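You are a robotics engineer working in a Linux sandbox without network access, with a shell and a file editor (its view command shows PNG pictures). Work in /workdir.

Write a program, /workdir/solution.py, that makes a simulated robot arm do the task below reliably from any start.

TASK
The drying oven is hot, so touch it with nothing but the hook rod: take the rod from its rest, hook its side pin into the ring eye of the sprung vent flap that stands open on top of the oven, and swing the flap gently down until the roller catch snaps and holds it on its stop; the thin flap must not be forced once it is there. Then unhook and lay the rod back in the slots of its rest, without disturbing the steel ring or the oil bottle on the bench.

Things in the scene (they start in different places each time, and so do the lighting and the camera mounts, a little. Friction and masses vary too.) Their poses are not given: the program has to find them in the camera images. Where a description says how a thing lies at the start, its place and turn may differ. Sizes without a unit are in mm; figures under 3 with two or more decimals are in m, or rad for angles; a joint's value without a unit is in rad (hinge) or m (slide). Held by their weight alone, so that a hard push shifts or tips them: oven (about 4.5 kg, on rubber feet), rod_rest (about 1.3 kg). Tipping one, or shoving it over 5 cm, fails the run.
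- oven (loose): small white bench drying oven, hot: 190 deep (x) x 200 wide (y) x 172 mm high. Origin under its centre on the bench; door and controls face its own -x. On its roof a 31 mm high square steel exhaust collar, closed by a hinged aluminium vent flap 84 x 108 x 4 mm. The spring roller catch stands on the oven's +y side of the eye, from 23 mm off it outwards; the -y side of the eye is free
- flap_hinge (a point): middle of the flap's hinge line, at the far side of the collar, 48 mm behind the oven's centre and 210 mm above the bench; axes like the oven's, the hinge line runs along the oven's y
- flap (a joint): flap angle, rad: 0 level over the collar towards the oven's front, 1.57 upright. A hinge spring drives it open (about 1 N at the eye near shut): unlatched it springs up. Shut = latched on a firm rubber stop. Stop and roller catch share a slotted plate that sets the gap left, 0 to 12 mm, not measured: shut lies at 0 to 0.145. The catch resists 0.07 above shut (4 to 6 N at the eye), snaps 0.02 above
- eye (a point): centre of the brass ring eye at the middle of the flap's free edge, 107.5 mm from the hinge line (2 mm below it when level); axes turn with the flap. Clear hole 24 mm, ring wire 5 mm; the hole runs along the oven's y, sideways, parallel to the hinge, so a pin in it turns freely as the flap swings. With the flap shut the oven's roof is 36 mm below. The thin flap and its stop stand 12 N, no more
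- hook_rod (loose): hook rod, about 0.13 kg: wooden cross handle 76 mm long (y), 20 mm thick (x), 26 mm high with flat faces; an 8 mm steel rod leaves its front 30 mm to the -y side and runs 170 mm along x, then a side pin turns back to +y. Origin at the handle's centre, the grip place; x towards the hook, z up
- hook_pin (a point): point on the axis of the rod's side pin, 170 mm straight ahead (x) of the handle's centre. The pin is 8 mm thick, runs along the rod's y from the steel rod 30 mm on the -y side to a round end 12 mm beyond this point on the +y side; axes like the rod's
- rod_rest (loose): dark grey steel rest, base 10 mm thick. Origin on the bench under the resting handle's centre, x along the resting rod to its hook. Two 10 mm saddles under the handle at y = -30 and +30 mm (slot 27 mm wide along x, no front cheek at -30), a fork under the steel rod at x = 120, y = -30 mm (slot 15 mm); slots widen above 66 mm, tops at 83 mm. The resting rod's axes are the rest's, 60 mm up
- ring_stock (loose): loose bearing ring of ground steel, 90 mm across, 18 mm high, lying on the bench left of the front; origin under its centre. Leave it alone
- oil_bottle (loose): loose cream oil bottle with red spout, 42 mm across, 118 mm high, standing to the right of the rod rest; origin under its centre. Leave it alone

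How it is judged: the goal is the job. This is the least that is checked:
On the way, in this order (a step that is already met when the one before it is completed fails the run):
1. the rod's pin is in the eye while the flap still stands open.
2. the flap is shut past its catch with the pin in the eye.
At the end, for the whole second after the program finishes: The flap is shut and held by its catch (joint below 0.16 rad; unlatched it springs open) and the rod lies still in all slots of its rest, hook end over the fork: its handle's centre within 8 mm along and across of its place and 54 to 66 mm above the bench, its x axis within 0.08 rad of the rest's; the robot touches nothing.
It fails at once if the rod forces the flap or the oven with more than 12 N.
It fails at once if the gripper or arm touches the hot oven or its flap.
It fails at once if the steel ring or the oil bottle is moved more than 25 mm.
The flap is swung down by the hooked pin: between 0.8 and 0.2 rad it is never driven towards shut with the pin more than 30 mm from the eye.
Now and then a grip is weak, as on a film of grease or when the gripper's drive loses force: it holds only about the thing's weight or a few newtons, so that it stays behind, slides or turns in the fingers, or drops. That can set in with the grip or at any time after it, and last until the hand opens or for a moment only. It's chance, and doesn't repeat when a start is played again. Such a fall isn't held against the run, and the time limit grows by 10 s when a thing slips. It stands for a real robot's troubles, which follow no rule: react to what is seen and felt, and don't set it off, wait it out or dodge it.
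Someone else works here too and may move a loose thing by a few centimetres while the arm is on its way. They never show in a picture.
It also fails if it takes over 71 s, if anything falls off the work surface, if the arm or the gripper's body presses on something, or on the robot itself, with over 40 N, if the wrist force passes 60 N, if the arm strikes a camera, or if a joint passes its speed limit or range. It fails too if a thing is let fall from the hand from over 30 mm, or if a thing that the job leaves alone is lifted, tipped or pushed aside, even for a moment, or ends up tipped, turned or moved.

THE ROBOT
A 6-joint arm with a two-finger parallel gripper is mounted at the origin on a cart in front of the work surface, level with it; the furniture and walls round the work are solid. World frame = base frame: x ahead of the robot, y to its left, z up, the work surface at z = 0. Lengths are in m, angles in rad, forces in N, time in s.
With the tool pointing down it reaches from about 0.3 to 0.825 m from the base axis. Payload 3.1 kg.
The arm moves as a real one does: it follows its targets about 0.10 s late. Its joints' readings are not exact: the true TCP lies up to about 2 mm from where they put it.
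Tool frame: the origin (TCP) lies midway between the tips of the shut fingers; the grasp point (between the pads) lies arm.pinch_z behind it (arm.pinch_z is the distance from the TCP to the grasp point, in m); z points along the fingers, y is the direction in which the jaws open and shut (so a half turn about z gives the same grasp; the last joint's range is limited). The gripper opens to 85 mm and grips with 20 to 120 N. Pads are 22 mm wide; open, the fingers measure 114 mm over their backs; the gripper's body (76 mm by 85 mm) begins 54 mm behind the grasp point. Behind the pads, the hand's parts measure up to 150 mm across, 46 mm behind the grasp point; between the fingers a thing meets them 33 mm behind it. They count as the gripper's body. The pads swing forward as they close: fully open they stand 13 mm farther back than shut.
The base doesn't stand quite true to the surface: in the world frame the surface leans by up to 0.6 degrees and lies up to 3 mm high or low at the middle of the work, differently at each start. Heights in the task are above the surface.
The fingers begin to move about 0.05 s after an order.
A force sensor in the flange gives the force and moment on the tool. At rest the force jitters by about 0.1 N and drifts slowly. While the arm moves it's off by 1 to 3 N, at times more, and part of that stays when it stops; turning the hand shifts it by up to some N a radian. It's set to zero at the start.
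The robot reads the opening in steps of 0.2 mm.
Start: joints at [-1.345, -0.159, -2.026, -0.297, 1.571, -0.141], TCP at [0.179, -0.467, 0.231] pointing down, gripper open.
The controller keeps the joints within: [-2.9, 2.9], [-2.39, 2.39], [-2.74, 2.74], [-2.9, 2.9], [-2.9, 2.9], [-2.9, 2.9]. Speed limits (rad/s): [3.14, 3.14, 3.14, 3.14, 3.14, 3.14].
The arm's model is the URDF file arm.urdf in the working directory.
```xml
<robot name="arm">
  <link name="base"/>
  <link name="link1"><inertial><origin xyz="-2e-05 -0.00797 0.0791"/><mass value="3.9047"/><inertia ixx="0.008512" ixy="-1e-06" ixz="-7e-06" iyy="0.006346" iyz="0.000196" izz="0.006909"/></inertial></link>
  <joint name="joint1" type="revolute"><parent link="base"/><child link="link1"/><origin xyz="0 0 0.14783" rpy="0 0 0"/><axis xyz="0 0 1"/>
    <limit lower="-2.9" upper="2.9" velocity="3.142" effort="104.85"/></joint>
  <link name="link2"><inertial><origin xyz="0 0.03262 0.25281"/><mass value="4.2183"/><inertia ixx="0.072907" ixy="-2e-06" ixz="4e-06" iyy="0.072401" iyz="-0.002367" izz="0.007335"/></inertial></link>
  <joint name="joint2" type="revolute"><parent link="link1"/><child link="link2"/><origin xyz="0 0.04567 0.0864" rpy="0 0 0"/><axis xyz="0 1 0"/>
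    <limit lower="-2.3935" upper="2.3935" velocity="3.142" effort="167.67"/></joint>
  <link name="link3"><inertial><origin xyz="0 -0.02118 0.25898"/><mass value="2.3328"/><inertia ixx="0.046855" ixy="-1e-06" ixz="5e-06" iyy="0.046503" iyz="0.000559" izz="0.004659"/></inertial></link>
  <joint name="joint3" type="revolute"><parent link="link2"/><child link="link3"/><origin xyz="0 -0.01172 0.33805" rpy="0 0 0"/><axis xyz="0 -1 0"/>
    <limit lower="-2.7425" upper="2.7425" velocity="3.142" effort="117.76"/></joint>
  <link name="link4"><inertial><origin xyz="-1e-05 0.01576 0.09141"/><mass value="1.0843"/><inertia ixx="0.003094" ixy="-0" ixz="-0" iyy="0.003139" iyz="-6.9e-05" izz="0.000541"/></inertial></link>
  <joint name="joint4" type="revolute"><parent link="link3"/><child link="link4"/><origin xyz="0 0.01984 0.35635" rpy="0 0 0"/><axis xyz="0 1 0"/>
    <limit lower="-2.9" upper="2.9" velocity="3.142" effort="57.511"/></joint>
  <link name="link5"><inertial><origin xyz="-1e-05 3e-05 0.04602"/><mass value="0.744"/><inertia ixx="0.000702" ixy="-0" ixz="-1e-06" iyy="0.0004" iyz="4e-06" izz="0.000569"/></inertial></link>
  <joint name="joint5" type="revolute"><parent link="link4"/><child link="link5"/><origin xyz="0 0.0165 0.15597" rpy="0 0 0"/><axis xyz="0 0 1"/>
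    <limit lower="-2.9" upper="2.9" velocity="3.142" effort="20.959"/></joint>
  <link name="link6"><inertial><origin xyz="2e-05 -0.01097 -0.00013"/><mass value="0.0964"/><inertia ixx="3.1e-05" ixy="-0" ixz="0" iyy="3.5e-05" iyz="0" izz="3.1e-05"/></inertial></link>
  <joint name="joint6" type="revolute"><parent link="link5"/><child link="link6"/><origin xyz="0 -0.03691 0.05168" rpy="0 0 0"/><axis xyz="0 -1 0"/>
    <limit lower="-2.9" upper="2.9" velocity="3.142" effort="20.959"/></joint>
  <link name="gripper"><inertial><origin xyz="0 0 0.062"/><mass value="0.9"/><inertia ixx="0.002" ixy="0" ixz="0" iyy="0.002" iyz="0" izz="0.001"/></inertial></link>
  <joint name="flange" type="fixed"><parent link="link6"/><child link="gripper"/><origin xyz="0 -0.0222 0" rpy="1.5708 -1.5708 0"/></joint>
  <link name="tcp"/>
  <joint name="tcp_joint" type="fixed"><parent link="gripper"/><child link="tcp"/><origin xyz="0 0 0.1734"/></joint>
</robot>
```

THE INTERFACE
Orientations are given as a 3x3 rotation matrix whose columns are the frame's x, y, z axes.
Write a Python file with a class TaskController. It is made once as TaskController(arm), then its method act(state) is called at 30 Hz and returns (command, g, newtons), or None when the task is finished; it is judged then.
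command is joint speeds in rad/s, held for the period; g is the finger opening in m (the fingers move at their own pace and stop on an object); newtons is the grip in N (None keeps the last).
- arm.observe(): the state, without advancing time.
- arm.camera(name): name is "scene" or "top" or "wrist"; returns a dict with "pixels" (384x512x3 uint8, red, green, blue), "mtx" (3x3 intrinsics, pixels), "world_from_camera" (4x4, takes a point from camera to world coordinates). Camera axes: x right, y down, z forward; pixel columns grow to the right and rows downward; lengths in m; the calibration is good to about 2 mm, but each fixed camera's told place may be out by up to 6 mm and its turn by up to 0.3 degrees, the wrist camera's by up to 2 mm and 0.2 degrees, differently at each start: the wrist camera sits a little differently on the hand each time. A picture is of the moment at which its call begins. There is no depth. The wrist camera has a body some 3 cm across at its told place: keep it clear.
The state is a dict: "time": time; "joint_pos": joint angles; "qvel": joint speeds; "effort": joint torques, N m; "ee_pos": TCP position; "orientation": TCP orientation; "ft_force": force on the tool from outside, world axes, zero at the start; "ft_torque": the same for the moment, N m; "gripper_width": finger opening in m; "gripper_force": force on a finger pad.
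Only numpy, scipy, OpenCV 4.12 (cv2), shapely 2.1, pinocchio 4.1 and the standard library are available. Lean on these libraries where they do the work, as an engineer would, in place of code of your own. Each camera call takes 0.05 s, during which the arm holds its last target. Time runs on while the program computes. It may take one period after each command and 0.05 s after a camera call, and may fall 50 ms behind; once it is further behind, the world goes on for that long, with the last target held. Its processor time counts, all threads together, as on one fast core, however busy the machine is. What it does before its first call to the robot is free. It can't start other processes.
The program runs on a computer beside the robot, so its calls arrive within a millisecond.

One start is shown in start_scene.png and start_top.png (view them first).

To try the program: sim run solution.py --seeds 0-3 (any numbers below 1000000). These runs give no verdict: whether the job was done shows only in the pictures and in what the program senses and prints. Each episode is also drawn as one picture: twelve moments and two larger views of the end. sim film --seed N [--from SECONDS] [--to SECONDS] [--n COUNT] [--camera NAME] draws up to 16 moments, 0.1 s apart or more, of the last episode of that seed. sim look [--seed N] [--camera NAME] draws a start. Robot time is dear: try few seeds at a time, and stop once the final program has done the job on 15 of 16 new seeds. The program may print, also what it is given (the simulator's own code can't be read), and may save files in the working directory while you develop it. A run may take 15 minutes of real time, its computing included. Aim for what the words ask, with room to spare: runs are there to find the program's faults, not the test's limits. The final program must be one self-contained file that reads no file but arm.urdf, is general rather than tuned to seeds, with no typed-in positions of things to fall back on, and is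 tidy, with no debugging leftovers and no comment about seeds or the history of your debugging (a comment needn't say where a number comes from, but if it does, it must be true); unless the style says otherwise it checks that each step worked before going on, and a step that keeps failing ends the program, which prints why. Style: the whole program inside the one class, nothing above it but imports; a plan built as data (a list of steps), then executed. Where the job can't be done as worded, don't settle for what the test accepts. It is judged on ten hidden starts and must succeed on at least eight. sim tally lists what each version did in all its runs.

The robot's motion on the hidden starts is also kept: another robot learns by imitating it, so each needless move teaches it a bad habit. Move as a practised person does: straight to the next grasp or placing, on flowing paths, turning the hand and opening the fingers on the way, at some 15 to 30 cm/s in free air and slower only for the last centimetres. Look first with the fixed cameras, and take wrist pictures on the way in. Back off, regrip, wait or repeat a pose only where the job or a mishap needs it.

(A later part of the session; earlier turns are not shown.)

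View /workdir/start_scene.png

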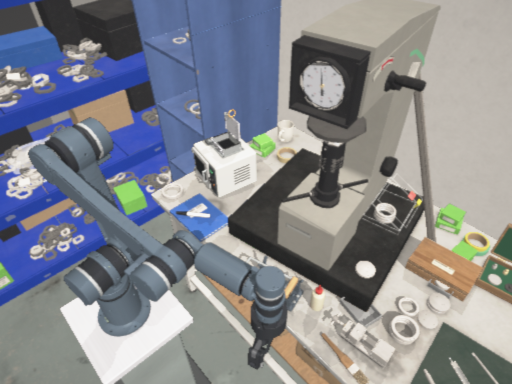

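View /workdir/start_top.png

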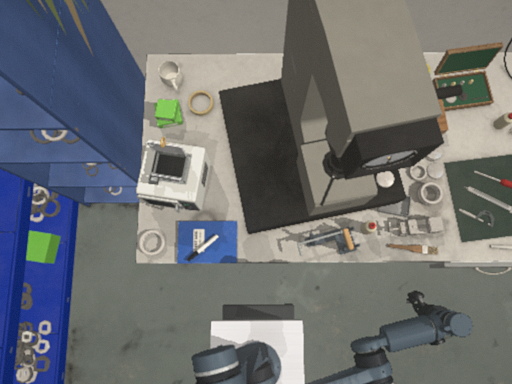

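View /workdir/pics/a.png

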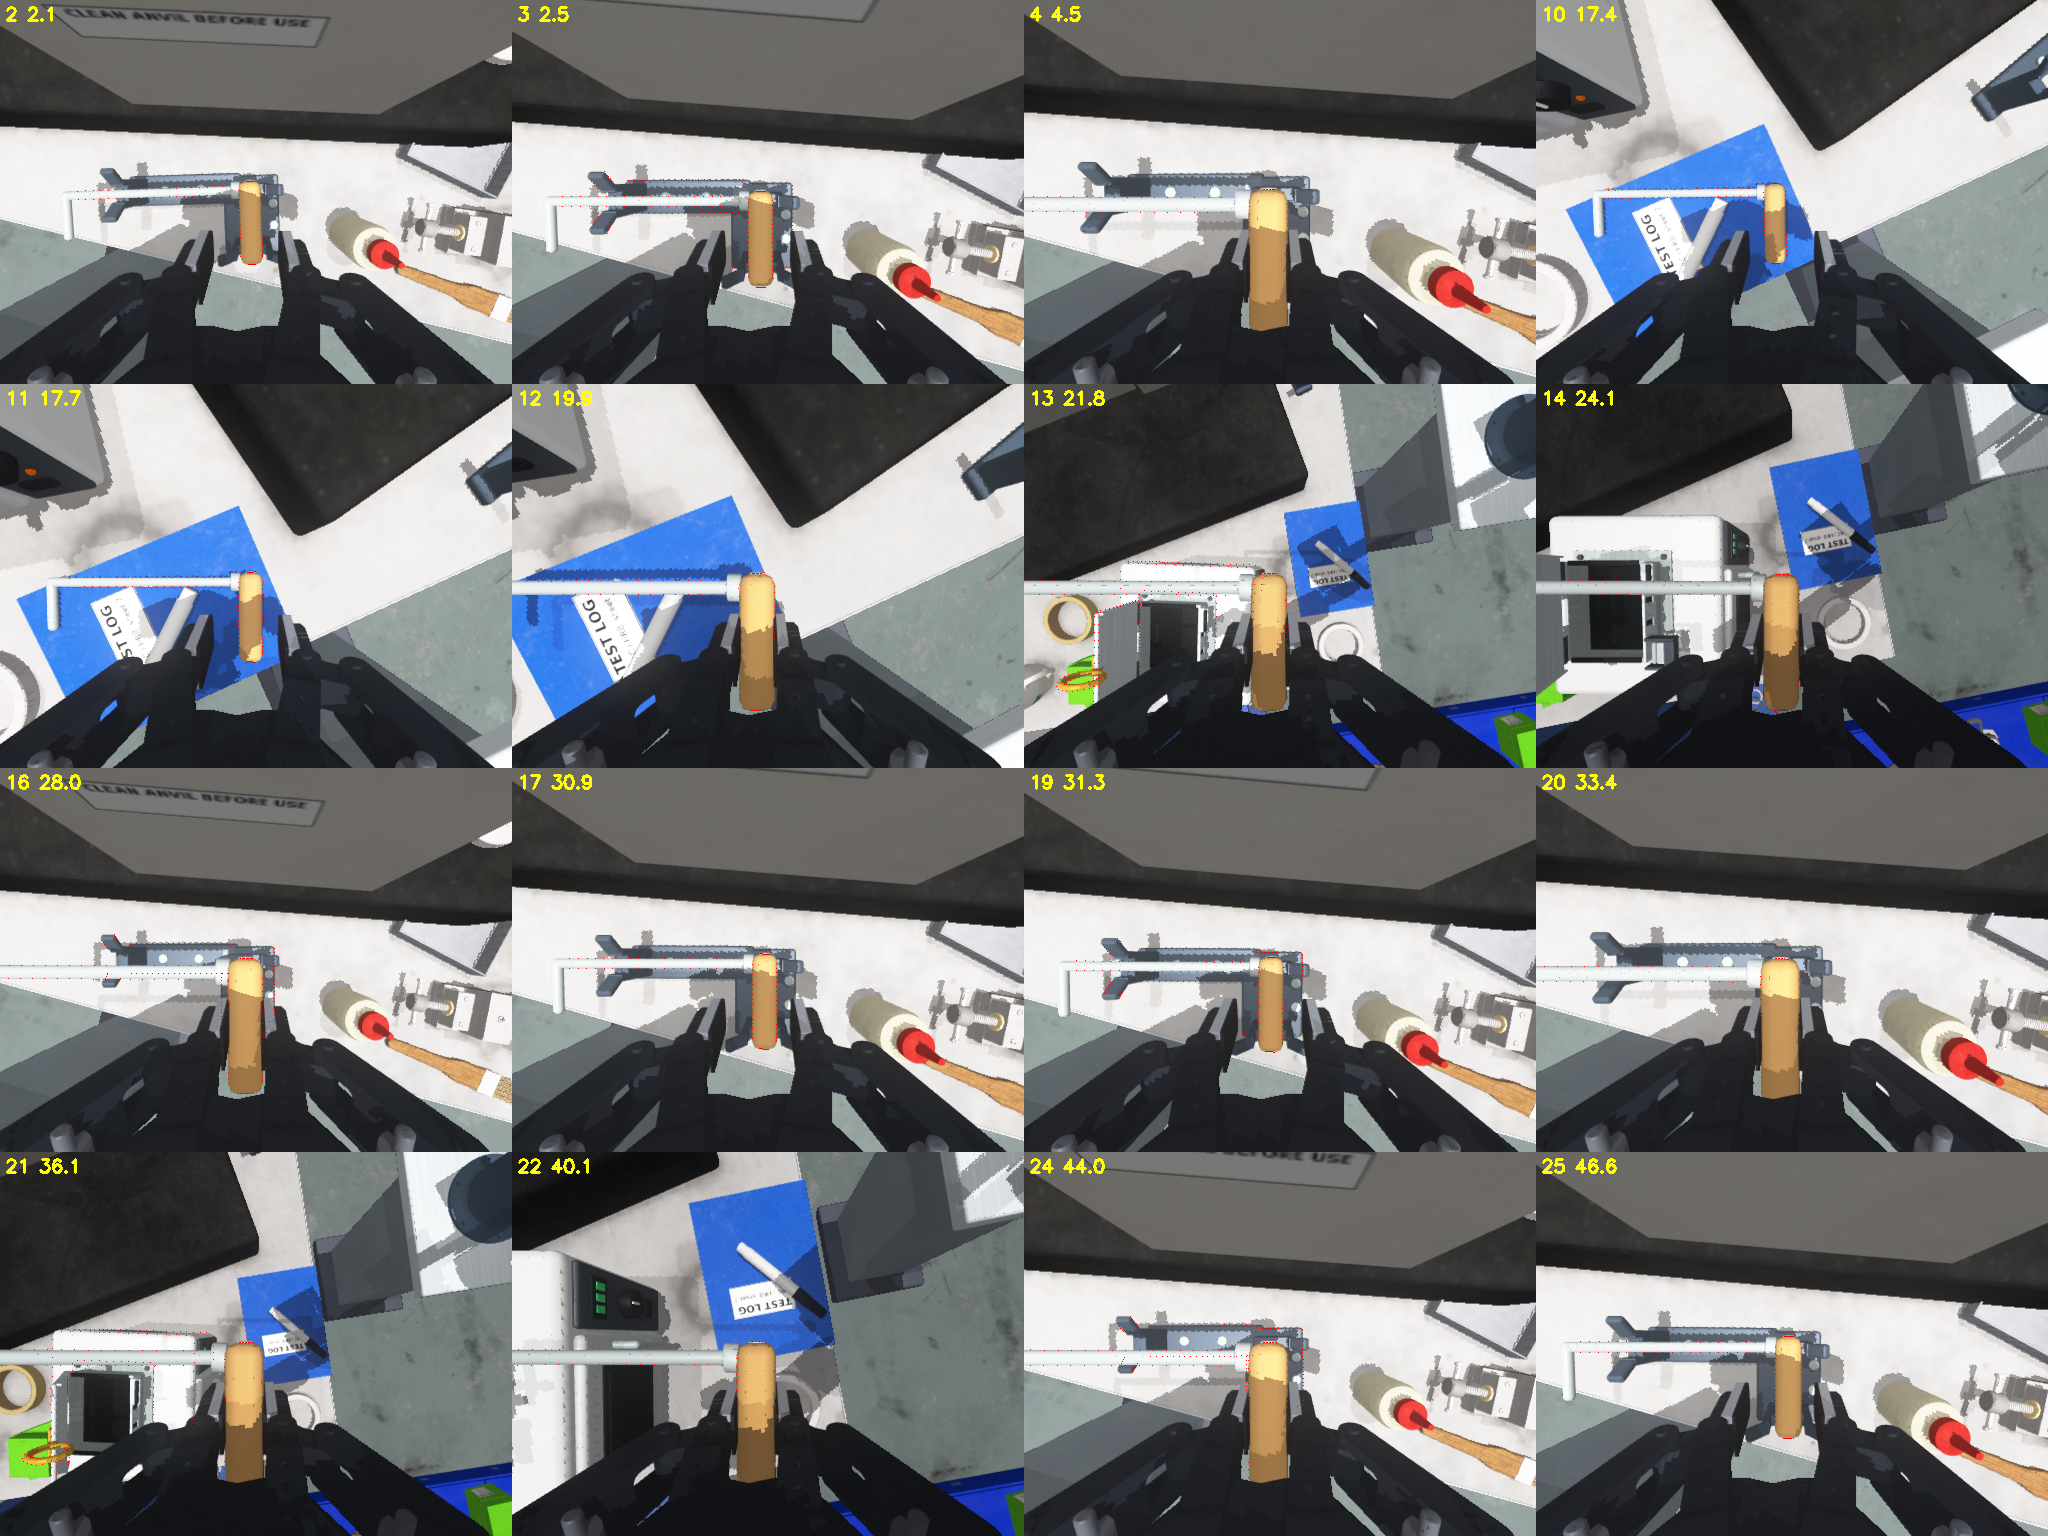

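```bash
cd /workdir && wc -l solution.py && cat -n solution.py | sed -n 1,420p
```

```bash
cd /workdir && cat -n solution.py | sed -n 420,900p
```

```bash
cd /workdir && cat dev/go.sh dev/inj.sh; ls dev; sim tally | tail -30
```

```text
775 solution.py
     1	from collections import Counter, deque
     2	from types import SimpleNamespace
     3	
     4	import cv2
     5	import numpy as np
     6	import pinocchio as pin
     7	from scipy.spatial.transform import Rotation
     8	
     9	
    10	class TaskController:
    11	    """Shuts the oven's vent flap with the hook rod and lays the rod back in its rest.
    12	
    13	    Things are found by fitting edge models to the pictures. A thing's pose is the vector
    14	    (x, y, z, roll, pitch, yaw, flap angle). The "hand" frame is the frame of a rod that is
    15	    held exactly as intended; `in_hand` is where the rod is seen to sit in that frame.
    16	    """
    17	
    18	    DT = 1 / 30
    19	    START_JOINTS = np.array([-1.345, -0.159, -2.026, -0.297, 1.571, -0.141])
    20	    GREY, WARM, BLUE = 0, 1, 2                    # image channels: brightness, wood or brass, the rest's steel
    21	
    22	    HINGE = np.array([0.048, 0.0, 0.210])         # in the oven's frame
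    23	    EYE = np.array([-0.1075, 0.0, -0.002])        # in the flap's frame
    24	    PIN = np.array([0.170, 0.0, 0.0])             # in the rod's frame
    25	    SHANK_Y = -0.030                              # the steel rod's place along the handle
    26	    REST_HEIGHT = 0.060
    27	    SHUT_BELOW = 0.3                              # an unlatched flap springs well past this angle
    28	    SLOW_FROM = 0.25                              # angle of the pin at which the catch is still out of reach
    29	
    30	    LEAN = np.radians(15)                         # about the jaw axis: keeps the wrist camera off the furniture
    31	    OPEN = 0.038
    32	    GRIP_FORCE = 100.0
    33	    FAST, NEAR, SLOW, CREEP = 0.27, 0.14, 0.05, 0.018
    34	    TRIES = 4
    35	
    36	    # How far each value of a pose may be off before a fit; 0 holds it fixed.
    37	    SEATED = np.array([0.02, 0.02, 0.003, 0, 0, 0.2, 0])
    38	    FALLEN = np.array([0.02, 0.02, 0.015, 0.1, 0.1, 0.2, 0])
    39	    STANDING = np.array([0.02, 0.02, 0, 0, 0, 0.2, 0])
    40	    OVEN = np.array([0.02, 0.02, 0.003, 0, 0, 0.2, 0.2])
    41	    HELD = np.array([0.002, 0.01, 0.005, 0.03, 0.005, 0.02, 0])
    42	    SLIPPED = np.array([0.002, 0.01, 0.01, 0.2, 0.1, 0.03, 0])
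    43	
    44	    class Trouble(Exception):
    45	        """A failed check. Its arguments: what is wrong, and the step to go on with (None: stop)."""
    46	
    47	    def __init__(self, arm):
    48	        cv2.setNumThreads(1)
    49	        self.arm = arm
    50	        self.robot = pin.buildModelFromUrdf("arm.urdf")
    51	        self.robot_data = self.robot.createData()
    52	        self.tcp = self.robot.getFrameId("tcp")
    53	        axes = pin.rpy.rpyToMatrix(-self.LEAN, 0, 0) @ np.array([[0, -1, 0], [-1, 0, 0], [0, 0, -1.0]])
    54	        self.tcp_in_hand = pin.SE3(axes, np.array([0, -0.001, 0.003]) + axes[:, 2] * arm.pinch_z)
    55	        self.build_models()
    56	
    57	        self.joints = self.START_JOINTS.copy()
    58	        self.home = self.lead = self.hand_at(self.joints)
    59	        self.smoothing = np.hanning(13)[1:-1] / np.hanning(13).sum()
    60	        self.trail = deque([self.lead] * len(self.smoothing), len(self.smoothing))
    61	        self.targets = deque([self.lead] * 3, 3)
    62	        self.opening = self.OPEN
    63	
    64	        self.state = self.rod = self.rest = self.oven = self.if_slipping = None
    65	        self.in_hand = np.zeros(7)
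    66	        self.weak_for = 0.0
    67	        self.seated = True
    68	        self.holding = self.slipped = self.latched = False
    69	
    70	        self.plan = [
    71	            # name         action           next step     next step if the grip slips
    72	            ("survey",     self.survey,     "reach",      None),
    73	            ("reach",      self.reach,      "grip",       None),
    74	            ("grip",       self.grip,       "lift",       None),
    75	            ("lift",       self.lift,       "carry",      "bring back"),
    76	            ("carry",      self.carry,      "hook",       "bring back"),
    77	            ("hook",       self.hook,       "swing",      "unhook"),
    78	            ("swing",      self.swing,      "latch",      "unhook"),
    79	            ("latch",      self.latch,      "unhook",     "unhook"),
    80	            ("unhook",     self.unhook,     "bring back", None),
    81	            ("bring back", self.bring_back, "lay",        None),
    82	            ("lay",        self.lay,        "let go",     None),
    83	            ("let go",     self.let_go,     None,         None),
    84	            ("find rod",   self.find_again, "reach",      None),
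    85	        ]
    86	        self.job = self.execute()
    87	
    88	    # ------------------------------------------------------------------ execution
    89	
    90	    def act(self, state):
    91	        self.state = state
    92	        try:
    93	            next(self.job)
    94	        except StopIteration:
    95	            return None
    96	        self.trail.append(self.lead)
    97	        self.targets.append(self.smoothed())
    98	        speeds = (self.solve_joints(self.targets[-1], self.joints) - self.joints) / self.DT
    99	        speeds /= max(1.0, np.abs(speeds).max() / 2.2)
   100	        self.joints = self.joints + speeds * self.DT
   101	        return speeds, self.opening, self.GRIP_FORCE
   102	
   103	    def execute(self):
   104	        """Work through the plan. A step may name another next step, or raise Trouble."""
   105	        steps, failures, name = {step[0]: step[1:] for step in self.plan}, Counter(), self.plan[0][0]
   106	        while name:
   107	            action, following, self.if_slipping = steps[name]
   108	            try:
   109	                name = (yield from action()) or following
   110	            except self.Trouble as trouble:
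   111	                why, resume = trouble.args
   112	                failures[name] += 1
   113	                if resume is None or failures[name] >= self.TRIES:
   114	                    print(f"Giving up at '{name}': {why}.")
   115	                    self.holding = False
   116	                    yield from self.wait(0.5)
   117	                    return
   118	                print(f"{self.state['time']:.1f} s, '{name}': {why}; going on with '{resume}'.")
   119	                name = resume
   120	        print("Done: the flap is latched and the rod lies in its rest.")
   121	
   122	    def tick(self):
   123	        """Let one period pass, and watch the grip."""
   124	        yield
   125	        if self.holding and self.state["gripper_width"] < 0.012:
   126	            raise self.Trouble("the rod has slipped out of the fingers", "find rod")
   127	        weak = self.holding and self.state["gripper_force"] < 0.5 * self.GRIP_FORCE
   128	        self.weak_for = self.weak_for + self.DT if weak else 0.0
   129	        if self.weak_for > 0.18:
   130	            self.note_slip("the grip has gone weak")
   131	
   132	    def note_slip(self, why):
   133	        known, self.slipped = self.slipped, True
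   134	        if not known and self.if_slipping:
   135	            raise self.Trouble(why, self.if_slipping)
   136	
   137	    # ------------------------------------------------------------------ steps
   138	
   139	    def survey(self):
   140	        """Find the rod and the oven with the fixed cameras."""
   141	        views = [self.look("top"), self.look("scene")]
   142	        self.rod = self.find_rod(views[:1], [self.REST_HEIGHT], self.SEATED)
   143	        self.oven = self.find_oven(views)
   144	        if self.rod is None or self.oven is None:
   145	            yield from self.wait(0.3)
   146	            raise self.Trouble("the rod or the oven is not to be seen", "survey")
   147	
   148	    def reach(self):
   149	        """Fly to the handle, correcting the aim with the wrist camera on the way down."""
   150	        if not self.reachable(self.over_handle(0.11), self.over_handle(0)):
   151	            raise self.Trouble("the rod lies where the hand cannot take it", None)
   152	        if self.apart(self.lead, self.over_handle(0)) > 0.03:
   153	            yield from self.move(self.over_handle(0.11), self.FAST)
   154	            yield from self.move(self.over_handle(0.075), self.NEAR)
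   155	            self.see_rod(self.look("wrist"))
   156	        for _ in range(3):
   157	            aim = self.over_handle(0.04)
   158	            yield from self.move(aim, self.NEAR)
   159	            view = self.look("wrist")
   160	            self.see_rod(view)
   161	            if self.apart(aim, self.over_handle(0)) < 0.008:
   162	                break
   163	            yield from self.move(self.over_handle(0.065), self.NEAR)
   164	        if self.seated:
   165	            self.rest = self.rod - [0, 0, self.REST_HEIGHT, 0, 0, 0, 0]
   166	            self.see_rest(view, self.SEATED, "find rod")
   167	            self.rod[2] = self.rest[2] + self.REST_HEIGHT
   168	        yield from self.move(self.over_handle(0.025), 0.1)
   169	        touched = yield from self.move(self.over_handle(0), self.SLOW, limit=8, settle=0.3)
   170	        if touched and self.over_handle(0).actInv(self.hand().translation)[2] > 0.008:
   171	            raise self.Trouble("the fingers met something above the handle", "find rod")
   172	
   173	    def grip(self):
   174	        self.opening = 0.0
   175	        yield from self.wait(0.33)
   176	        if not 0.015 < self.state["gripper_width"] < 0.024:
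   177	            raise self.Trouble("the fingers did not close on the handle", "find rod")
   178	        self.holding, self.slipped = True, False
   179	        self.in_hand = self.vector(self.hand().inverse() * self.frame(self.rod)) * [0, 1, 1, 1, 0, 0, 0]
   180	
   181	    def lift(self):
   182	        """Raise the rod clear of the slots and see that it has come along."""
   183	        gripped = self.hand()
   184	        yield from self.move(self.shift(0, 0, 0.025) * self.lead, 0.1)
   185	        yield from self.move(self.shift(0, 0, max(0.06, 0.15 - self.lead.translation[2])) * self.lead, self.NEAR)
   186	        self.see_grip(self.look("wrist"), tolerance=0.008 if self.seated else np.inf)
   187	        if self.seated:
   188	            self.rest[2] = gripped.act(self.in_hand[:3])[2] - self.REST_HEIGHT
   189	        return "bring back" if self.latched else None
   190	
   191	    def carry(self):
   192	        """Bring the pin above and beside the eye, from where the wrist camera sees the whole flap."""
   193	        for _ in range(3):
   194	            goal = self.hooked(self.oven[6], side=-0.058, up=0.08, ahead=0.012)
   195	            if self.apart(self.lead, goal) > 0.15:
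   196	                yield from self.move(self.between(self.lead, goal), self.FAST)
   197	            yield from self.move(goal, self.FAST, settle=0.27)
   198	            view = self.look("wrist")
   199	            self.see_grip(view)
   200	            oven = self.track(self.oven_model, self.oven, [view], self.OVEN, 0.55)
   201	            if oven is None:
   202	                oven = self.track(self.oven_model, self.oven, [self.look("top"), self.look("scene")], self.OVEN, 0.42)
   203	                self.oven = self.oven if oven is None else oven
   204	                continue
   205	            moved, self.oven = self.apart(self.flap_frame(oven), self.flap_frame(self.oven)), oven
   206	            if moved < 0.022:
   207	                return
   208	        raise self.Trouble("the oven's flap is not to be made out", "carry")
   209	
   210	    def hook(self):
   211	        """Come down beside the eye and slide the pin through it."""
   212	        angle = self.oven[6]
   213	        yield from self.move(self.hooked(angle, side=-0.03, up=0.014), self.NEAR)
   214	        yield from self.move(self.hooked(angle, side=-0.026), self.SLOW, settle=0.1)
   215	        if (yield from self.move(self.hooked(angle), 0.045, limit=4, settle=0.13)):
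   216	            raise self.Trouble("the pin met the ring", "unhook")
   217	
   218	    def swing(self):
   219	        """Lead the eye along its arc to just above the catch; the flap's spring must be felt on the pin."""
   220	        start, unloaded, loads = self.oven[6], self.wrench(), []
   221	        count = max(int((start - self.SLOW_FROM) / 0.036), 1)
   222	        for done, angle in enumerate(np.linspace(start, self.SLOW_FROM, count + 1)[1:], 1):
   223	            self.lead = self.hooked(angle)
   224	            yield from self.tick()
   225	            if self.strain(unloaded) > 6.5:
   226	                self.halt()
   227	                raise self.Trouble("the flap resists", "unhook")
   228	            loads.append((unloaded - self.wrench())[4] / self.PIN[0])
   229	            if done == 20 and np.mean(loads[-6:]) < 0.3 and self.flap_angle() > start - 0.15:
   230	                raise self.Trouble("the flap does not follow the pin", "unhook")
   231	
   232	    def latch(self):
   233	        """Creep down until the catch's resistance gives way, and stop there."""
   234	        angle, per_speed, forces = self.SLOW_FROM, self.DT / abs(self.EYE[0]), []
   235	        for _ in range(14):
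   236	            angle -= self.CREEP * per_speed
   237	            self.lead = self.hooked(angle)
   238	            yield from self.tick()
   239	            forces.append(self.wrench())
   240	        angle += len(self.trail) // 2 * self.CREEP * per_speed        # the smoothing is bypassed from here on
   241	        sprung, peak, ahead = np.median(forces[-5:], axis=0), 0, 0
   242	        while angle > -0.14:
   243	            angle -= per_speed * np.interp(peak, (1, 3, 6), (self.CREEP, 0.01, 0.005))
   244	            self.jump(self.hooked(angle, ahead=ahead))
   245	            yield from self.tick()
   246	            aside, _, push = (self.wrench() - sprung)[:3]
   247	            peak = max(peak, push)
   248	            if push > 1:
   249	                ahead += 1e-4 * aside                                 # lets the pin find the bottom of the eye
   250	            if self.strain(sprung) > 7.5:
   251	                self.jump(self.hooked(angle + 0.015, ahead=ahead))
   252	                break
   253	            if peak > 2.8 and push < peak - 1.8:
   254	                break
   255	        # The catch lets go at a light pull, so the pin is eased only to the lower half of the eye.
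   256	        lowest = np.inf
   257	        for _ in range(4):
   258	            yield from self.tick()
   259	            lowest = min(lowest, self.hand().translation[2])
   260	        self.lead = self.shift(0, 0, lowest + 0.004 - self.lead.translation[2]) * self.lead
   261	
   262	    def unhook(self):
   263	        """Draw the pin out sideways, move clear, and see whether the flap stays shut."""
   264	        yield from self.wait(0.15)
   265	        self.see_grip(self.look("wrist"))
   266	        rod = self.lead * self.frame(self.in_hand)
   267	        depth = self.frame(self.oven).actInv(rod.act(self.PIN))[1]
   268	        yield from self.move(self.shift(*rod.rotation[:, 1] * -max(depth + 0.027, 0)) * self.lead, self.SLOW, settle=0.1)
   269	        yield from self.move(self.shift(*self.frame(self.oven).rotation @ [-0.02, -0.008, 0.05]) * self.lead, self.NEAR)
   270	        self.latched = self.flap_angle() < self.SHUT_BELOW
   271	        if not self.latched and not self.slipped:
   272	            yield from self.wait(0.8)
   273	            self.oven[6] = self.flap_angle()
   274	            raise self.Trouble("the flap is still open", "carry")
   275	
   276	    def bring_back(self):
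   277	        """Carry the rod over its rest, and see there how the rest stands and how the rod is held."""
   278	        if self.apart(self.lead, self.laid(0)) < 0.03 and self.lead.translation[2] < self.laid(0.09).translation[2]:
   279	            self.see_grip(self.look("wrist"))
   280	            return
   281	        if self.lead.translation[2] < self.laid(0.05).translation[2]:
   282	            yield from self.move(self.shift(0, 0, self.laid(0.08).translation[2] - self.lead.translation[2]) * self.lead, self.NEAR)
   283	        if self.apart(self.lead, self.laid(0)) > 0.3:
   284	            yield from self.move(self.between(self.laid(0.11), self.lead), self.FAST)
   285	        yield from self.move(self.laid(0.11), self.FAST)
   286	        for _ in range(3):
   287	            aim = self.laid(0.06)
   288	            yield from self.move(aim, self.NEAR)
   289	            view = self.look("wrist")
   290	            self.see_grip(view)
   291	            self.see_rest(view, self.STANDING, "bring back")
   292	            if self.apart(aim, self.laid(0)) < 0.012:
   293	                break
   294	            yield from self.move(self.laid(0.09), self.NEAR)
   295	
   296	    def lay(self):
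   297	        """Lower the rod into the slots until the rest takes its weight."""
   298	        if self.lead.translation[2] > self.laid(0.04).translation[2]:
   299	            yield from self.move(self.laid(0.035), 0.1)
   300	        touched = yield from self.move(self.laid(0.003), 0.04, limit=7, settle=0.13)
   301	        if not touched:
   302	            yield from self.move(self.laid(-0.004), 0.012, limit=2.5, settle=0.2)
   303	        if self.hand().translation[2] > self.laid(0.006).translation[2] and not self.slipped:
   304	            yield from self.move(self.laid(0.1), self.NEAR)
   305	            raise self.Trouble("the rod caught on the rest", "bring back")
   306	
   307	    def let_go(self):
   308	        """Open, rise, and see that the rod lies in all its slots."""
   309	        self.opening, self.holding = self.OPEN, False
   310	        self.rod, self.seated = self.rest + [0, 0, self.REST_HEIGHT, 0, 0, 0, 0], True
   311	        yield from self.wait(0.17)
   312	        yield from self.move(self.shift(0, 0, 0.07) * self.lead, self.NEAR, settle=0.3)
   313	        self.see_rod(self.look("wrist"))
   314	        if not self.in_slots(self.rod):
   315	            raise self.Trouble("the rod is not in its slots", "find rod")
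   316	        if not self.latched:
   317	            self.oven[6] = self.flap_angle()
   318	            return "reach"
   319	
   320	    def find_again(self):
   321	        """Find the rod after a mishap: in its rest under the hand, or else wherever it has come to lie."""
   322	        self.opening, self.holding = self.OPEN, False
   323	        yield from self.move(self.shift(0, 0, max(0.14 - self.lead.translation[2], 0)) * self.lead, self.NEAR, settle=0.5)
   324	        seat = self.rod if self.rest is None else self.rest + [0, 0, self.REST_HEIGHT, 0, 0, 0, 0]
   325	        rod = None
   326	        if self.apart(self.lead, self.frame(seat)) < 0.1:
   327	            rod = self.track(self.rod_model, seat, [self.look("wrist")], self.SEATED, 0.62)
   328	        for attempt in range(2):
   329	            if rod is None:
   330	                if attempt:
   331	                    yield from self.move(self.shift(0, 0, 0.15) * self.frame(seat), self.FAST)
   332	                    yield from self.move(self.home, self.FAST)
   333	                yield from self.wait(0.5)
   334	                rod = self.find_rod([self.look("top"), self.look("scene")], [0.015, 0.045, 0.08], self.FALLEN)
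   335	        if rod is None:
   336	            raise self.Trouble("the rod is not to be found lying right side up", None)
   337	        self.seated = self.rest is None or self.in_slots(rod, 2.0)
   338	        self.rod = np.r_[rod[:2], seat[2], 0, 0, rod[5:]] if self.seated else rod
   339	        if not self.latched:
   340	            self.oven[6] = self.flap_angle()
   341	            self.latched = self.oven[6] < self.SHUT_BELOW
   342	
   343	    # ------------------------------------------------------------------ poses
   344	
   345	    @staticmethod
   346	    def shift(x, y, z):
   347	        return pin.SE3(np.eye(3), np.array([x, y, z], float))
   348	
   349	    @staticmethod
   350	    def frame(pose):
   351	        return pin.SE3(pin.rpy.rpyToMatrix(*pose[3:6]), np.array(pose[:3], float))
   352	
   353	    @staticmethod
   354	    def vector(frame):
   355	        return np.r_[frame.translation, pin.rpy.matrixToRpy(frame.rotation), 0]
   356	
   357	    @staticmethod
   358	    def apart(a, b):
   359	        """Distance between two frames along the bench."""
   360	        return np.linalg.norm((a.translation - b.translation)[:2])
   361	
   362	    def flap_frame(self, pose):
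   363	        return self.frame(pose) * pin.SE3(pin.rpy.rpyToMatrix(0, pose[6], 0), self.HINGE)
   364	
   365	    def in_slots(self, rod, allowance=1.0):
   366	        off = self.vector(self.frame(self.rest).inverse() * self.frame(rod)) - [0, 0, self.REST_HEIGHT, 0, 0, 0, 0]
   367	        return (np.abs(off[:6]) < allowance * np.array([0.006, 0.006, 0.008, 0.1, 0.1, 0.065])).all()
   368	
   369	    def over_handle(self, height):
   370	        """Hand pose this high over the grip. A rod outside its rest is taken higher, to spare the finger tips."""
   371	        return self.shift(0, 0, height + (0 if self.seated else 0.009)) * self.frame(self.rod * [1, 1, 1, 0, 1, 1, 0])
   372	
   373	    def hooked(self, angle, side=0.003, up=0.0, ahead=0.0):
   374	        """Hand pose that holds the rod level with its pin at the eye of a flap at this angle."""
   375	        eye = self.HINGE + pin.rpy.rpyToMatrix(0, angle, 0) @ self.EYE
   376	        return self.frame(self.oven) * self.shift(*(eye - self.PIN + [ahead, side, up])) * self.frame(self.in_hand).inverse()
   377	
   378	    def laid(self, height):
   379	        """Hand pose that holds the rod this high over its slots.
   380	
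   381	        The fingers fit between the saddles only nearly upright, so a rod that has turned far in them
   382	        goes in askew about its shank and settles when it is let go.
   383	        """
   384	        askew = self.in_hand[3] - np.clip(self.in_hand[3], -0.05, 0.12)
   385	        shank = self.frame(self.rest) * self.frame([0, self.SHANK_Y, self.REST_HEIGHT + height, askew, 0, 0])
   386	        return shank * self.shift(0, -self.SHANK_Y, 0) * self.frame(self.in_hand).inverse()
   387	
   388	    @staticmethod
   389	    def between(low, high):
   390	        """Way point between the rest and the oven: height is gained before the hook turns out over the bench."""
   391	        turn = pin.log3(high.rotation @ low.rotation.T)
   392	        return pin.SE3(pin.exp3(0.4 * turn) @ low.rotation,
   393	                       low.translation + np.array([0.1, 0.5, 0.75]) * (high.translation - low.translation))
   394	
   395	    # ------------------------------------------------------------------ motion
   396	
   397	    @staticmethod
   398	    def line(start, goal, count):
   399	        way, turn = goal.translation - start.translation, pin.log3(goal.rotation @ start.rotation.T)
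   400	        return [pin.SE3(pin.exp3(share * turn) @ start.rotation, start.translation + share * way)
   401	                for share in np.arange(1, count + 1) / count]
   402	
   403	    def move(self, goal, speed, limit=np.inf, settle=0.0):
   404	        """Lead the hand straight to a pose; the smoothing rounds the corners between moves.
   405	
   406	        Stops, and returns True, if the force on the hand changes by more than the limit.
   407	        """
   408	        seconds = max(np.linalg.norm(goal.translation - self.lead.translation) / speed,
   409	                      np.linalg.norm(pin.log3(goal.rotation @ self.lead.rotation.T)))
   410	        before = self.wrench()
   411	        for self.lead in self.line(self.lead, goal, max(1, round(seconds / self.DT))) + [goal] * round(settle / self.DT):
   412	            yield from self.tick()
   413	            if self.strain(before) > limit:
   414	                self.halt()
   415	                return True
   416	        return False
   417	
   418	    def wait(self, seconds):
   419	        for _ in range(round(seconds / self.DT)):
   420	            yield from self.tick()
```

```text
   420	            yield from self.tick()
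   421	
   422	    def jump(self, pose):
   423	        """Set the target directly, dropping the motion that is still in the smoothing."""
   424	        self.lead = pose
   425	        self.trail.extend([pose] * len(self.trail))
   426	
   427	    def halt(self):
   428	        """Stop about where the arm is, which lags behind its targets."""
   429	        self.jump(self.targets[0])
   430	
   431	    def smoothed(self):
   432	        turn = Rotation.from_matrix([pose.rotation for pose in self.trail]).mean(self.smoothing)
   433	        return pin.SE3(turn.as_matrix(), self.smoothing @ np.array([pose.translation for pose in self.trail]))
   434	
   435	    def hand_at(self, joints):
   436	        pin.framesForwardKinematics(self.robot, self.robot_data, joints)
   437	        return self.robot_data.oMf[self.tcp] * self.tcp_in_hand.inverse()
   438	
   439	    def solve_joints(self, hand, joints):
   440	        low, high = self.robot.lowerPositionLimit + 0.02, self.robot.upperPositionLimit - 0.02
   441	        for _ in range(4):
   442	            error = pin.log6((self.hand_at(joints) * self.tcp_in_hand).actInv(hand * self.tcp_in_hand)).vector
   443	            jac = pin.computeFrameJacobian(self.robot, self.robot_data, joints, self.tcp)
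   444	            joints = np.clip(joints + np.linalg.solve(jac.T @ jac + 1e-5 * np.eye(6), jac.T @ error), low, high)
   445	        return joints
   446	
   447	    def reachable(self, *goals):
   448	        joints = self.joints
   449	        for start, goal in zip((self.lead, *goals), goals):
   450	            for pose in self.line(start, goal, 10):
   451	                joints = self.solve_joints(pose, joints)
   452	        return np.abs(pin.log6(self.hand_at(joints).actInv(goals[-1])).vector).max() < 0.005
   453	
   454	    def hand(self, state=None):
   455	        state = state or self.state
   456	        return pin.SE3(state["orientation"], state["ee_pos"]) * self.tcp_in_hand.inverse()
   457	
   458	    def wrench(self):
   459	        """Force and moment on the tool, in the hand's axes."""
   460	        axes = self.hand().rotation
   461	        return np.r_[self.state["ft_force"] @ axes, self.state["ft_torque"] @ axes]
   462	
   463	    def strain(self, before):
   464	        return np.linalg.norm((self.wrench() - before)[:3])
   465	
   466	    # ------------------------------------------------------------------ finding things
   467	
   468	    def find_rod(self, views, heights, spread):
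   469	        found = []
   470	        for height in heights:
   471	            for point in self.warm_spots(views[0], height + 0.01, 40, 300):
   472	                starts = [np.r_[point[:2], height, 0, 0, yaw, 0] for yaw in np.arange(-np.pi, np.pi, 0.07)]
   473	                found += self.search(self.rod_model, starts, views[0], 0.003, 0.003)
   474	        return self.best_fit(self.rod_model, found, views, spread, 0.6)
   475	
   476	    def find_oven(self, views):
   477	        found, upright = [], np.array([0, 0, 0, 0, 0, 0, 1.6])
   478	        eye = self.flap_frame(upright).act(self.EYE)
   479	        for point in self.warm_spots(views[0], eye[2], 8, 70):
   480	            u, v = self.project(views[1], point).astype(int)
   481	            if views[1].planes[self.WARM][max(v - 7, 0):v + 8, max(u - 7, 0):u + 8].max(initial=0) > 15:
   482	                starts = [np.r_[point - pin.rpy.rpyToMatrix(0, 0, yaw) @ eye, 0, 0, yaw, upright[6]]
   483	                          for yaw in np.arange(-np.pi, np.pi, 0.1)]
   484	                found += self.search(self.oven_model, starts, views[0], 0.012, 0.003)
   485	        rough = self.best_fit(self.oven_model, found, views, self.OVEN, 0.3)
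   486	        if rough is None:
   487	            return None
   488	        # The eye is found for certain; the body's place under it depends on how far the flap stands open.
   489	        seen, found = self.flap_frame(rough).act(self.EYE), []
   490	        for angle in np.arange(1.3, 2.0, 0.06):
   491	            start = np.r_[rough[:6], angle]
   492	            start[:2] += (seen - self.flap_frame(start).act(self.EYE))[:2]
   493	            found += self.search(self.oven_model, [start], views[0], 0.002, 0.002)
   494	        return self.best_fit(self.oven_model, found, views, self.OVEN, 0.42)
   495	
   496	    def warm_spots(self, view, height, smallest, largest):
   497	        """Centres, taken at this height, of the wood or brass coloured patches within the arm's reach."""
   498	        warm = view.planes[self.WARM]
   499	        ground = cv2.morphologyEx(np.maximum(warm, 0), cv2.MORPH_OPEN, np.ones((15, 15), np.uint8))
   500	        _, _, stats, centres = cv2.connectedComponentsWithStats((warm - ground > 32).astype(np.uint8))
   501	        for area, centre in zip(stats[1:, cv2.CC_STAT_AREA], centres[1:]):
   502	            ray = view.pose.rotation @ np.linalg.solve(view.mtx, [*centre, 1])
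   503	            point = view.pose.translation + ray * (height - view.pose.translation[2]) / ray[2]
   504	            if smallest <= area <= largest and point[0] > 0 and 0.3 < np.hypot(*point[:2]) < 0.9:
   505	                yield point
   506	
   507	    def track(self, model, pose, views, spread, enough):
   508	        """Find a thing near its known pose; if it is not there, it has been moved: search further round."""
   509	        found = []
   510	        for rise in np.unique(np.array([-1.3, 0, 1.3]) * spread[2]):
   511	            starts = [pose + [0, 0, rise, 0, 0, turn, 0] for turn in (-0.025, 0, 0.025)]
   512	            found += sorted(self.search(model, starts, views[0], 0.015, 0.002), key=lambda f: f[0])[-1:]
   513	        fitted = self.best_fit(model, found, views, spread, enough + 0.1)
   514	        if fitted is not None:
   515	            return fitted
   516	        starts = [pose + [0, 0, 0, 0, 0, turn, 0] for turn in np.arange(-0.32, 0.33, 0.04)]
   517	        return self.best_fit(model, found + self.search(model, starts, views[0], 0.06, 0.004), views, spread, enough)
   518	
   519	    def see_rod(self, view):
   520	        rod = self.track(self.rod_model, self.rod, [view], self.SEATED if self.seated else self.FALLEN, 0.58)
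   521	        if rod is None:
   522	            raise self.Trouble("the rod is not where it was", "find rod")
   523	        self.rod = rod
   524	
   525	    def see_rest(self, view, spread, otherwise):
   526	        rest = self.track(self.rest_model, self.rest, [view], spread, 0.45)
   527	        if rest is None:
   528	            raise self.Trouble("the rest is not where it was", otherwise)
   529	        self.rest = rest
   530	
   531	    def see_grip(self, view, tolerance=0.004):
   532	        """Measure how the rod sits in the hand, and hide it in the view from later fits."""
   533	        local = SimpleNamespace(**{**vars(view), "pose": view.hand.inverse() * view.pose})
   534	        before = self.in_hand
   535	        pose, quality = self.fit(self.rod_model, before, [local], self.HELD, (6, 4, 3, 2, 2))
   536	        if quality < 0.7:
   537	            starts = [np.array([0, 0, drop, roll, pitch, 0, 0]) for drop in np.arange(-0.024, 0.02, 0.006)
   538	                      for roll in (-0.3, 0, 0.3, 0.6, 0.9) for pitch in (0, 0.2)]
   539	            found = self.search(self.rod_model, starts, local, (0.001, 0.03), 0.002)
   540	            other = self.best_fit(self.rod_model, found, [local], self.SLIPPED, max(quality + 0.08, 0.45))
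   541	            if other is not None:
   542	                pose = other
   543	            elif quality < 0.45:
   544	                return self.note_slip("the rod is not to be made out in the hand")
   545	        self.in_hand = pose
   546	        for corners in self.rod_blocks:
   547	            uv = self.project(local, self.place(pose, corners, np.zeros(len(corners), bool)))
   548	            cv2.fillConvexPoly(view.hidden, cv2.convexHull(uv.clip(-2000, 2000).astype(np.int32)), 1)
   549	        if (np.abs(pose - before)[:6] * [1, 1, 1, 0.035, 0.1, 0.1]).max() > tolerance:
   550	            self.note_slip("the rod has moved in the fingers")
   551	
   552	    def flap_angle(self):
   553	        """The flap's angle, to about 0.1 rad, from the scene camera."""
   554	        starts = [np.r_[self.oven[:6], angle] for angle in np.arange(0.07, 1.9, 0.1)]
   555	        found = self.search(self.oven_model, starts, self.look("scene"), 0.012, 0.004)
   556	        return max(found, key=lambda f: f[0])[1][6]
   557	
   558	    # ------------------------------------------------------------------ edge models (sizes in mm)
   559	
   560	    def build_models(self):
   561	        # The rod's side pin is left out: its lit side cannot be told from the pale bench.
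   562	        self.rod_model = self.join(
   563	            self.box((-10, -38, -13), (10, 38, 13), (0.8, 4, 4), rounding=6, channel=self.WARM, sign=1),
   564	            self.tube((22, -30, 0), (165, -30, 0), 4, 7))
   565	        self.rod_blocks = [np.array(np.meshgrid(*spans)).reshape(3, -1).T / 1e3 for spans in (
   566	            ((-12, 12), (-40, 40), (-13, 13)), ((10, 175), (-35.5, -24.5), (-2, 2)))]
   567	        self.rest_model = self.join(
   568	            self.box((-30.6, -42.4, 0), (30.6, 42.4, 10), 4, channel=self.BLUE, sign=1),
   569	            self.box((20, -46.5, 0), (135, -13.2, 11), 6, channel=self.BLUE, sign=1),
   570	            self.tube((120, -43, 70), (120, -51, 80), 5.5, 2, sign=-1),
   571	            self.tube((120, -17, 70), (120, -9, 80), 5.5, 2, sign=-1),
   572	            self.box((-20, 24, 10), (20, 36, 80), np.inf),
   573	            self.box((-20, -36, 10), (14, -24, 50), np.inf),
   574	            self.box((115, -43, 10), (125, -17, 66), np.inf))
   575	        ring = [self.EYE * 1e3 + 14.5 * np.array([np.cos(a), 0, np.sin(a)]) for a in np.linspace(0.6, 2 * np.pi - 0.6, 21)]
   576	        self.oven_model = self.join(
   577	            self.box((-95, -100, 10), (95, 100, 172), 12, rounding=7, creases=True),
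   578	            self.box((-106, -42, 10), (-94, 98, 164), np.inf),
   579	            self.box((-41, -60.5, 172), (64, 60, 174), 9, sign=-1),
   580	            self.box((-28, -48, 172), (46, 48, 203), np.inf),
   581	            self.tube((48, -50, 210), (48, -23, 210), 2.5, 5, sign=-1),
   582	            self.tube((48, 25, 210), (48, 50, 210), 2.5, 5, sign=-1),
   583	            self.box((-88, -54, -4), (-4, 54, 0), 7, creases=True, hinged=True),
   584	            *[self.tube(a, b, 2.5, 5, channel=self.WARM, sign=1, hinged=True) for a, b in zip(ring, ring[1:])])
   585	
   586	    @staticmethod
   587	    def box(low, high, step, rounding=0, channel=0, sign=0, creases=False, hinged=False):
   588	        """Points along a box's edges, and the box as a solid that hides what is behind it.
   589	
   590	        sign is 1 if the channel is higher inside the outline, -1 if lower, 0 if it may be either.
   591	        """
   592	        low, high, axes, rows = np.array(low, float), np.array(high, float), np.eye(3), []
   593	        middle, half = (low + high) / 2, (high - low) / 2 - rounding
   594	        for k in range(3):
   595	            i, j, count = (k + 1) % 3, (k + 2) % 3, int(2 * half[k] / np.broadcast_to(step, 3)[k])
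   596	            for a in (axes[i], -axes[i]):
   597	                for b in (axes[j], -axes[j]):
   598	                    for s in (np.arange(count) + 0.5) / max(count, 1) * 2 - 1:
   599	                        point = middle + half * (a + b + s * axes[k])
   600	                        rows.append([*point / 1e3, *axes[k], *a, *b, rounding / 1e3, 0, channel, sign, creases, hinged])
   601	        return rows, [[*middle / 1e3, *(half + 0.6 * rounding - 0.3) / 1e3, hinged]]
   602	
   603	    @staticmethod
   604	    def tube(start, end, radius, step, channel=0, sign=0, hinged=False):
   605	        """Points along both sides of a round bar."""
   606	        start, along = np.array(start, float), np.subtract(end, start)
   607	        count = max(1, int(np.linalg.norm(along) / step))
   608	        return [[*(start + along * (k + 0.5) / count) / 1e3, *along / np.linalg.norm(along), *np.zeros(6),
   609	                 radius / 1e3, side, channel, sign, False, hinged] for k in range(count) for side in (1, -1)], []
   610	
   611	    @staticmethod
   612	    def join(*parts):
   613	        e = np.array([row for rows, _ in parts for row in rows], float)
   614	        return SimpleNamespace(point=e[:, 0:3], along=e[:, 3:6], face_a=e[:, 6:9], face_b=e[:, 9:12], radius=e[:, 12],
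   615	                               side=e[:, 13], channel=e[:, 14].astype(int), sign=e[:, 15], crease=e[:, 16] > 0,
   616	                               hinged=e[:, 17] > 0, solids=np.array([s for _, solids in parts for s in solids], float))
   617	
   618	    # ------------------------------------------------------------------ fitting models to pictures
   619	
   620	    def look(self, name):
   621	        hand = self.hand(self.arm.observe())
   622	        shot = self.arm.camera(name)
   623	        r, g, b = cv2.split(cv2.GaussianBlur(shot["pixels"].astype(np.float32), (3, 3), 0.6))
   624	        grey = (r + g + b) / 3
   625	        planes = [grey, r - b - 2 * np.maximum(g - r, 0), 300 * (b - (r + 3 * g) / 4) / (grey + 25)]
   626	        hidden = np.zeros(r.shape, np.uint8)
   627	        if name == "wrist":
   628	            # The black fingers reach into the picture from its lower edge.
   629	            dark = ((grey < 42) & (b - r < 16)).astype(np.uint8)
   630	            dark[:228] = 0
   631	            _, labels = cv2.connectedComponents(dark)
   632	            if dark[-1, 256]:
   633	                hidden = cv2.dilate((labels == labels[-1, 256]).astype(np.uint8), np.ones((7, 7), np.uint8))
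   634	        return SimpleNamespace(name=name, planes=planes, hidden=hidden, mtx=shot["mtx"], hand=hand,
   635	                               pose=pin.SE3(shot["world_from_camera"]), fields=None)
   636	
   637	    @staticmethod
   638	    def project(view, points):
   639	        p = (points - view.pose.translation) @ view.pose.rotation @ view.mtx.T
   640	        return p[..., :2] / np.maximum(p[..., 2:], 1e-3)
   641	
   642	    def place(self, pose, points, hinged, vectors=False):
   643	        placed = np.empty_like(points)
   644	        for chosen, frame_of in ((~hinged, self.frame), (hinged, self.flap_frame)):
   645	            if chosen.any():
   646	                frame = frame_of(pose)
   647	                placed[chosen] = points[chosen] @ frame.rotation.T + (0 if vectors else frame.translation)
   648	        return placed
   649	
   650	    def outline(self, model, pose, view):
   651	        """The model's points that should show as edges in the view, with their outward image normals."""
   652	        frames = self.frame(pose), self.flap_frame(pose)
   653	        lens = np.array([frame.actInv(view.pose.translation) for frame in frames])
   654	        sight = lens[model.hinged.astype(int)] - model.point
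   655	        sight /= np.linalg.norm(sight, axis=1, keepdims=True)
   656	        across = np.cross(model.along, sight)
   657	        broadside = np.linalg.norm(across, axis=1)
   658	        across /= broadside[:, None] + 1e-9
   659	        a, b = (model.face_a * sight).sum(1) > 0, (model.face_b * sight).sum(1) > 0
   660	        corner = (model.face_a + model.face_b) / np.sqrt(2)
   661	        across *= np.where(model.side != 0, model.side, np.sign((across * corner).sum(1)))[:, None]
   662	        crease = a & b & model.crease
   663	        chosen = np.flatnonzero(((a != b) | crease | (model.side != 0)) & (broadside > 0.25))
   664	        points = (model.point + model.radius[:, None] * np.where(crease[:, None], corner, across))[chosen]
   665	        hinged = model.hinged[chosen]
   666	        world = self.place(pose, points, hinged)
   667	        uv = self.project(view, world)
   668	        keep = ((uv > 3) & (uv < (508, 380))).all(1)
   669	        keep[keep] = view.hidden[uv[keep, 1].astype(int), uv[keep, 0].astype(int)] == 0
   670	        for solid in model.solids:
   671	            k = int(solid[6])
   672	            start = (world - frames[k].translation) @ frames[k].rotation - solid[:3]
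   673	            ray = lens[k] - solid[:3] - start + 1e-9
   674	            t0, t1 = (-solid[3:6] - start) / ray, (solid[3:6] - start) / ray
   675	            keep &= np.minimum(t0, t1).max(1).clip(0) > np.maximum(t0, t1).min(1)
   676	        tangent, outward = (self.project(view, world + 1e-3 * self.place(pose, way[chosen], hinged, True)) - uv
   677	                            for way in (model.along, across))
   678	        normal = tangent[:, ::-1] * [1, -1]
   679	        normal *= (np.sign((normal * outward).sum(1)) / (np.linalg.norm(normal, axis=1) + 1e-9))[:, None]
   680	        return SimpleNamespace(point=points[keep], world=world[keep], hinged=hinged[keep], uv=uv[keep], normal=normal[keep],
   681	                               channel=model.channel[chosen][keep], sign=model.sign[chosen][keep])
   682	
   683	    @staticmethod
   684	    def edge_offsets(view, line, shift, reach):
   685	        """Distance along each normal to the best edge in the picture, and how far that edge is trusted."""
   686	        steps = np.arange(-reach - 1.0, reach + 1.1, 0.5)
   687	        at = ((line.uv + shift)[:, None] + steps[:, None] * line.normal[:, None]).astype(np.float32)
   688	        profiles = [cv2.remap(plane, at, None, cv2.INTER_LINEAR, borderMode=cv2.BORDER_REPLICATE) for plane in view.planes]
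   689	        profile = np.choose(line.channel[:, None], profiles)
   690	        fall = profile[:, :-2] - profile[:, 2:]
   691	        fall = np.where(line.sign[:, None] == 0, np.abs(fall), fall * line.sign[:, None]).clip(0)
   692	        before, mid, after = fall[:, :-2], fall[:, 1:-1], fall[:, 2:]
   693	        merit = np.where((mid >= before) & (mid > after) & (mid > 5), mid / (mid + 25), 0)
   694	        best = np.argmax(merit * np.exp(-(steps[2:-2] / reach) ** 2), 1)
   695	        pick = np.arange(len(best)), best
   696	        fine = 0.25 * (after[pick] - before[pick]) / np.maximum(2 * mid[pick] - before[pick] - after[pick], 1e-3)
   697	        return steps[2:-2][best] + fine.clip(-0.25, 0.25), np.minimum(2 * merit[pick], 1)
   698	
   699	    def fit(self, model, pose, views, spread, reaches):
   700	        """Robust Gauss-Newton fit. Returns the pose and the share of the outline that lies on edges.
   701	
   702	        The first view fixes the place; the others may be shifted, as their calibration is a little out.
   703	        """
   704	        pose, free = np.array(pose, float), np.flatnonzero(spread)
   705	        prior, count = pose.copy(), len(free)
   706	        stiffness = np.r_[spread[free], 1e-3, 1e-3, [3.0] * (2 * len(views) - 2)] ** -2.0
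   707	        shifts = np.zeros((len(views), 2))
   708	        for reach in reaches:
   709	            rows, errors, trusts, channels = [], [], [], []
   710	            for k, view in enumerate(views):
   711	                line = self.outline(model, pose, view)
   712	                if len(line.uv) == 0:
   713	                    continue
   714	                error, trust = self.edge_offsets(view, line, shifts[k], reach if view.name == "wrist" else min(reach, 4))
   715	                jac = np.zeros((len(error), len(stiffness)))
   716	                for column, i in enumerate(free):
   717	                    moved = self.place(pose + 1e-5 * np.eye(7)[i], line.point, line.hinged)
   718	                    jac[:, column] = ((self.project(view, moved) - line.uv) * line.normal).sum(1) / 1e-5
   719	                jac[:, count + 2 * k:count + 2 * k + 2] = line.normal
   720	                rows.append(jac)
   721	                errors.append(error)
   722	                trusts.append(trust)
   723	                channels.append(line.channel if k == 0 else np.full(len(error), -1))
   724	            if not rows:
   725	                return pose, 0.0
   726	            jac, error, trust = np.vstack(rows), np.concatenate(errors), np.concatenate(trusts)
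   727	            step = np.zeros(len(stiffness))
   728	            for _ in range(4):
   729	                weight = trust / (1 + ((error - jac @ step) / (0.4 * reach)) ** 2) ** 2
   730	                step = np.linalg.solve(jac.T @ (weight[:, None] * jac) + np.diag(stiffness),
   731	                                       jac.T @ (weight * error) + stiffness * np.r_[(prior - pose)[free], -shifts.ravel()])
   732	            pose[free] += step[:count]
   733	            shifts += step[count:].reshape(-1, 2)
   734	        hits, channel = trust * (np.abs(error - jac @ step) < 1.0), np.concatenate(channels)
   735	        shares = [hits[channel == c].sum() / max((channel == c).sum(), 16) for c in np.unique(model.channel)]
   736	        return pose, np.sqrt(np.prod(shares))
   737	
   738	    @staticmethod
   739	    def edge_fields(view):
   740	        """Blurred edge directions as complex numbers: one field per channel, then grey regardless of sign."""
   741	        if view.fields is None:
   742	            fields = []
   743	            for plane in view.planes:
   744	                across, down = cv2.Sobel(plane, -1, 1, 0), cv2.Sobel(plane, -1, 0, 1)
   745	                scale = -1 / (cv2.magnitude(across, down) + 64)
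   746	                fields.append((across * scale, down * scale))
   747	            x, y = fields[0]
   748	            length = cv2.magnitude(x, y) + 1e-6
   749	            fields.append(((x * x - y * y) / length, 2 * x * y / length))
   750	            blur = 2.0 if view.name == "wrist" else 0.9
   751	            view.fields = np.array([cv2.GaussianBlur(cv2.merge(f), (0, 0), blur) for f in fields]).view(np.complex64)[..., 0]
   752	        return view.fields
   753	
   754	    def search(self, model, starts, view, span, step):
   755	        """Slide each start pose over the bench; returns the best (score, pose) of each."""
   756	        fields, found = self.edge_fields(view), []
   757	        ticks = [np.arange(-half, half + step / 2, step) for half in np.broadcast_to(span, 2)]
   758	        offsets = np.array(np.meshgrid(*ticks, [0.0])).reshape(3, -1).T
   759	        for start in starts:
   760	            line = self.outline(model, start, view)
   761	            if len(line.uv) < 15:
   762	                continue
   763	            uv = np.rint(self.project(view, line.world + offsets[:, None])).astype(int)
   764	            normal = line.normal @ [1, 1j]
   765	            wanted = np.where(line.sign == 0, normal ** 2, normal * line.sign)
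   766	            seen = fields[np.where(line.sign == 0, -1, line.channel), uv[..., 1].clip(0, 383), uv[..., 0].clip(0, 511)]
   767	            scores = (seen * wanted.conj()).real @ (1 / np.maximum(np.bincount(line.channel), 16)[line.channel])
   768	            found.append((scores.max(), start + np.r_[offsets[scores.argmax()], 0, 0, 0, 0]))
   769	        return found
   770	
   771	    def best_fit(self, model, found, views, spread, enough):
   772	        """Refine the most promising poses; returns the best, or None if it does not fit well enough."""
   773	        fits = [self.fit(model, pose, views, spread, (4, 3, 2, 2)) for _, pose in sorted(found, key=lambda f: -f[0])[:3]]
   774	        pose, quality = max(fits, key=lambda f: f[1], default=(None, 0))
   775	        return pose if quality >= enough else None
```

```text
cd /workdir; cat solution.py dev/wrap.py > dev/logged.py; sim run dev/logged.py --seeds $1
cd /workdir; (cat solution.py dev/wrap.py; echo "MODE=$2"; cat dev/inj.py) > dev/inj_$1.py; sim run dev/inj_$1.py --seeds $1-$1 | grep -v -e printed -e '^1 run' | sed 's/(forces.*limit)//'
ends.py
go.sh
grab.py
inj.py
inj.sh
inj_12.py
inj_13.py
inj_15.py
logged.py
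m.py
show.py
sum.py
survey.py
t.py
t10.py
t11.py
t12.py
t13.py
t14.py
t15.py
t16.py
t2.py
t3.py
t4.py
t5.py
t6.py
t7.py
t8.py
t9.py
vis.py
wrap.py
version 1, dev/grab.py: 16 runs, on seeds 0-15; peak wrist force 1 N, highest fall 0 mm, largest shift of a thing to be left alone 0 mm
version 2, dev/survey.py: 1 runs, on seeds 0; peak wrist force 38 N, highest fall 0 mm, largest shift of a thing to be left alone 0 mm
version 3, dev/survey.py: 1 runs, on seeds 0; peak wrist force 3 N, highest fall 0 mm, largest shift of a thing to be left alone 0 mm
version 4, dev/logged.py: 1 runs, on seeds 0; peak wrist force 12 N, highest fall 2 mm, largest shift of a thing to be left alone 0 mm
version 5, dev/logged.py: 6 runs, on seeds 1-6; peak wrist force 48 N, highest fall 0 mm, largest shift of a thing to be left alone 0 mm
version 6, dev/logged.py: 8 runs, on seeds 2-9; peak wrist force 4 N, highest fall 0 mm, largest shift of a thing to be left alone 0 mm
version 7, dev/logged.py: 16 runs, on seeds 100-115; peak wrist force 5 N, highest fall 0 mm, largest shift of a thing to be left alone 0 mm
version 8, dev/inj_15.py: 1 runs, on seeds 15; peak wrist force 4 N, highest fall 0 mm, largest shift of a thing to be left alone 0 mm
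version 9, dev/inj_12.py: 1 runs, on seeds 12; peak wrist force 5 N, highest fall 0 mm, largest shift of a thing to be left alone 0 mm
version 10, dev/inj_13.py: 1 runs, on seeds 13; peak wrist force 13 N, highest fall 1 mm, largest shift of a thing to be left alone 0 mm
The program as it stands hasn't run.
```

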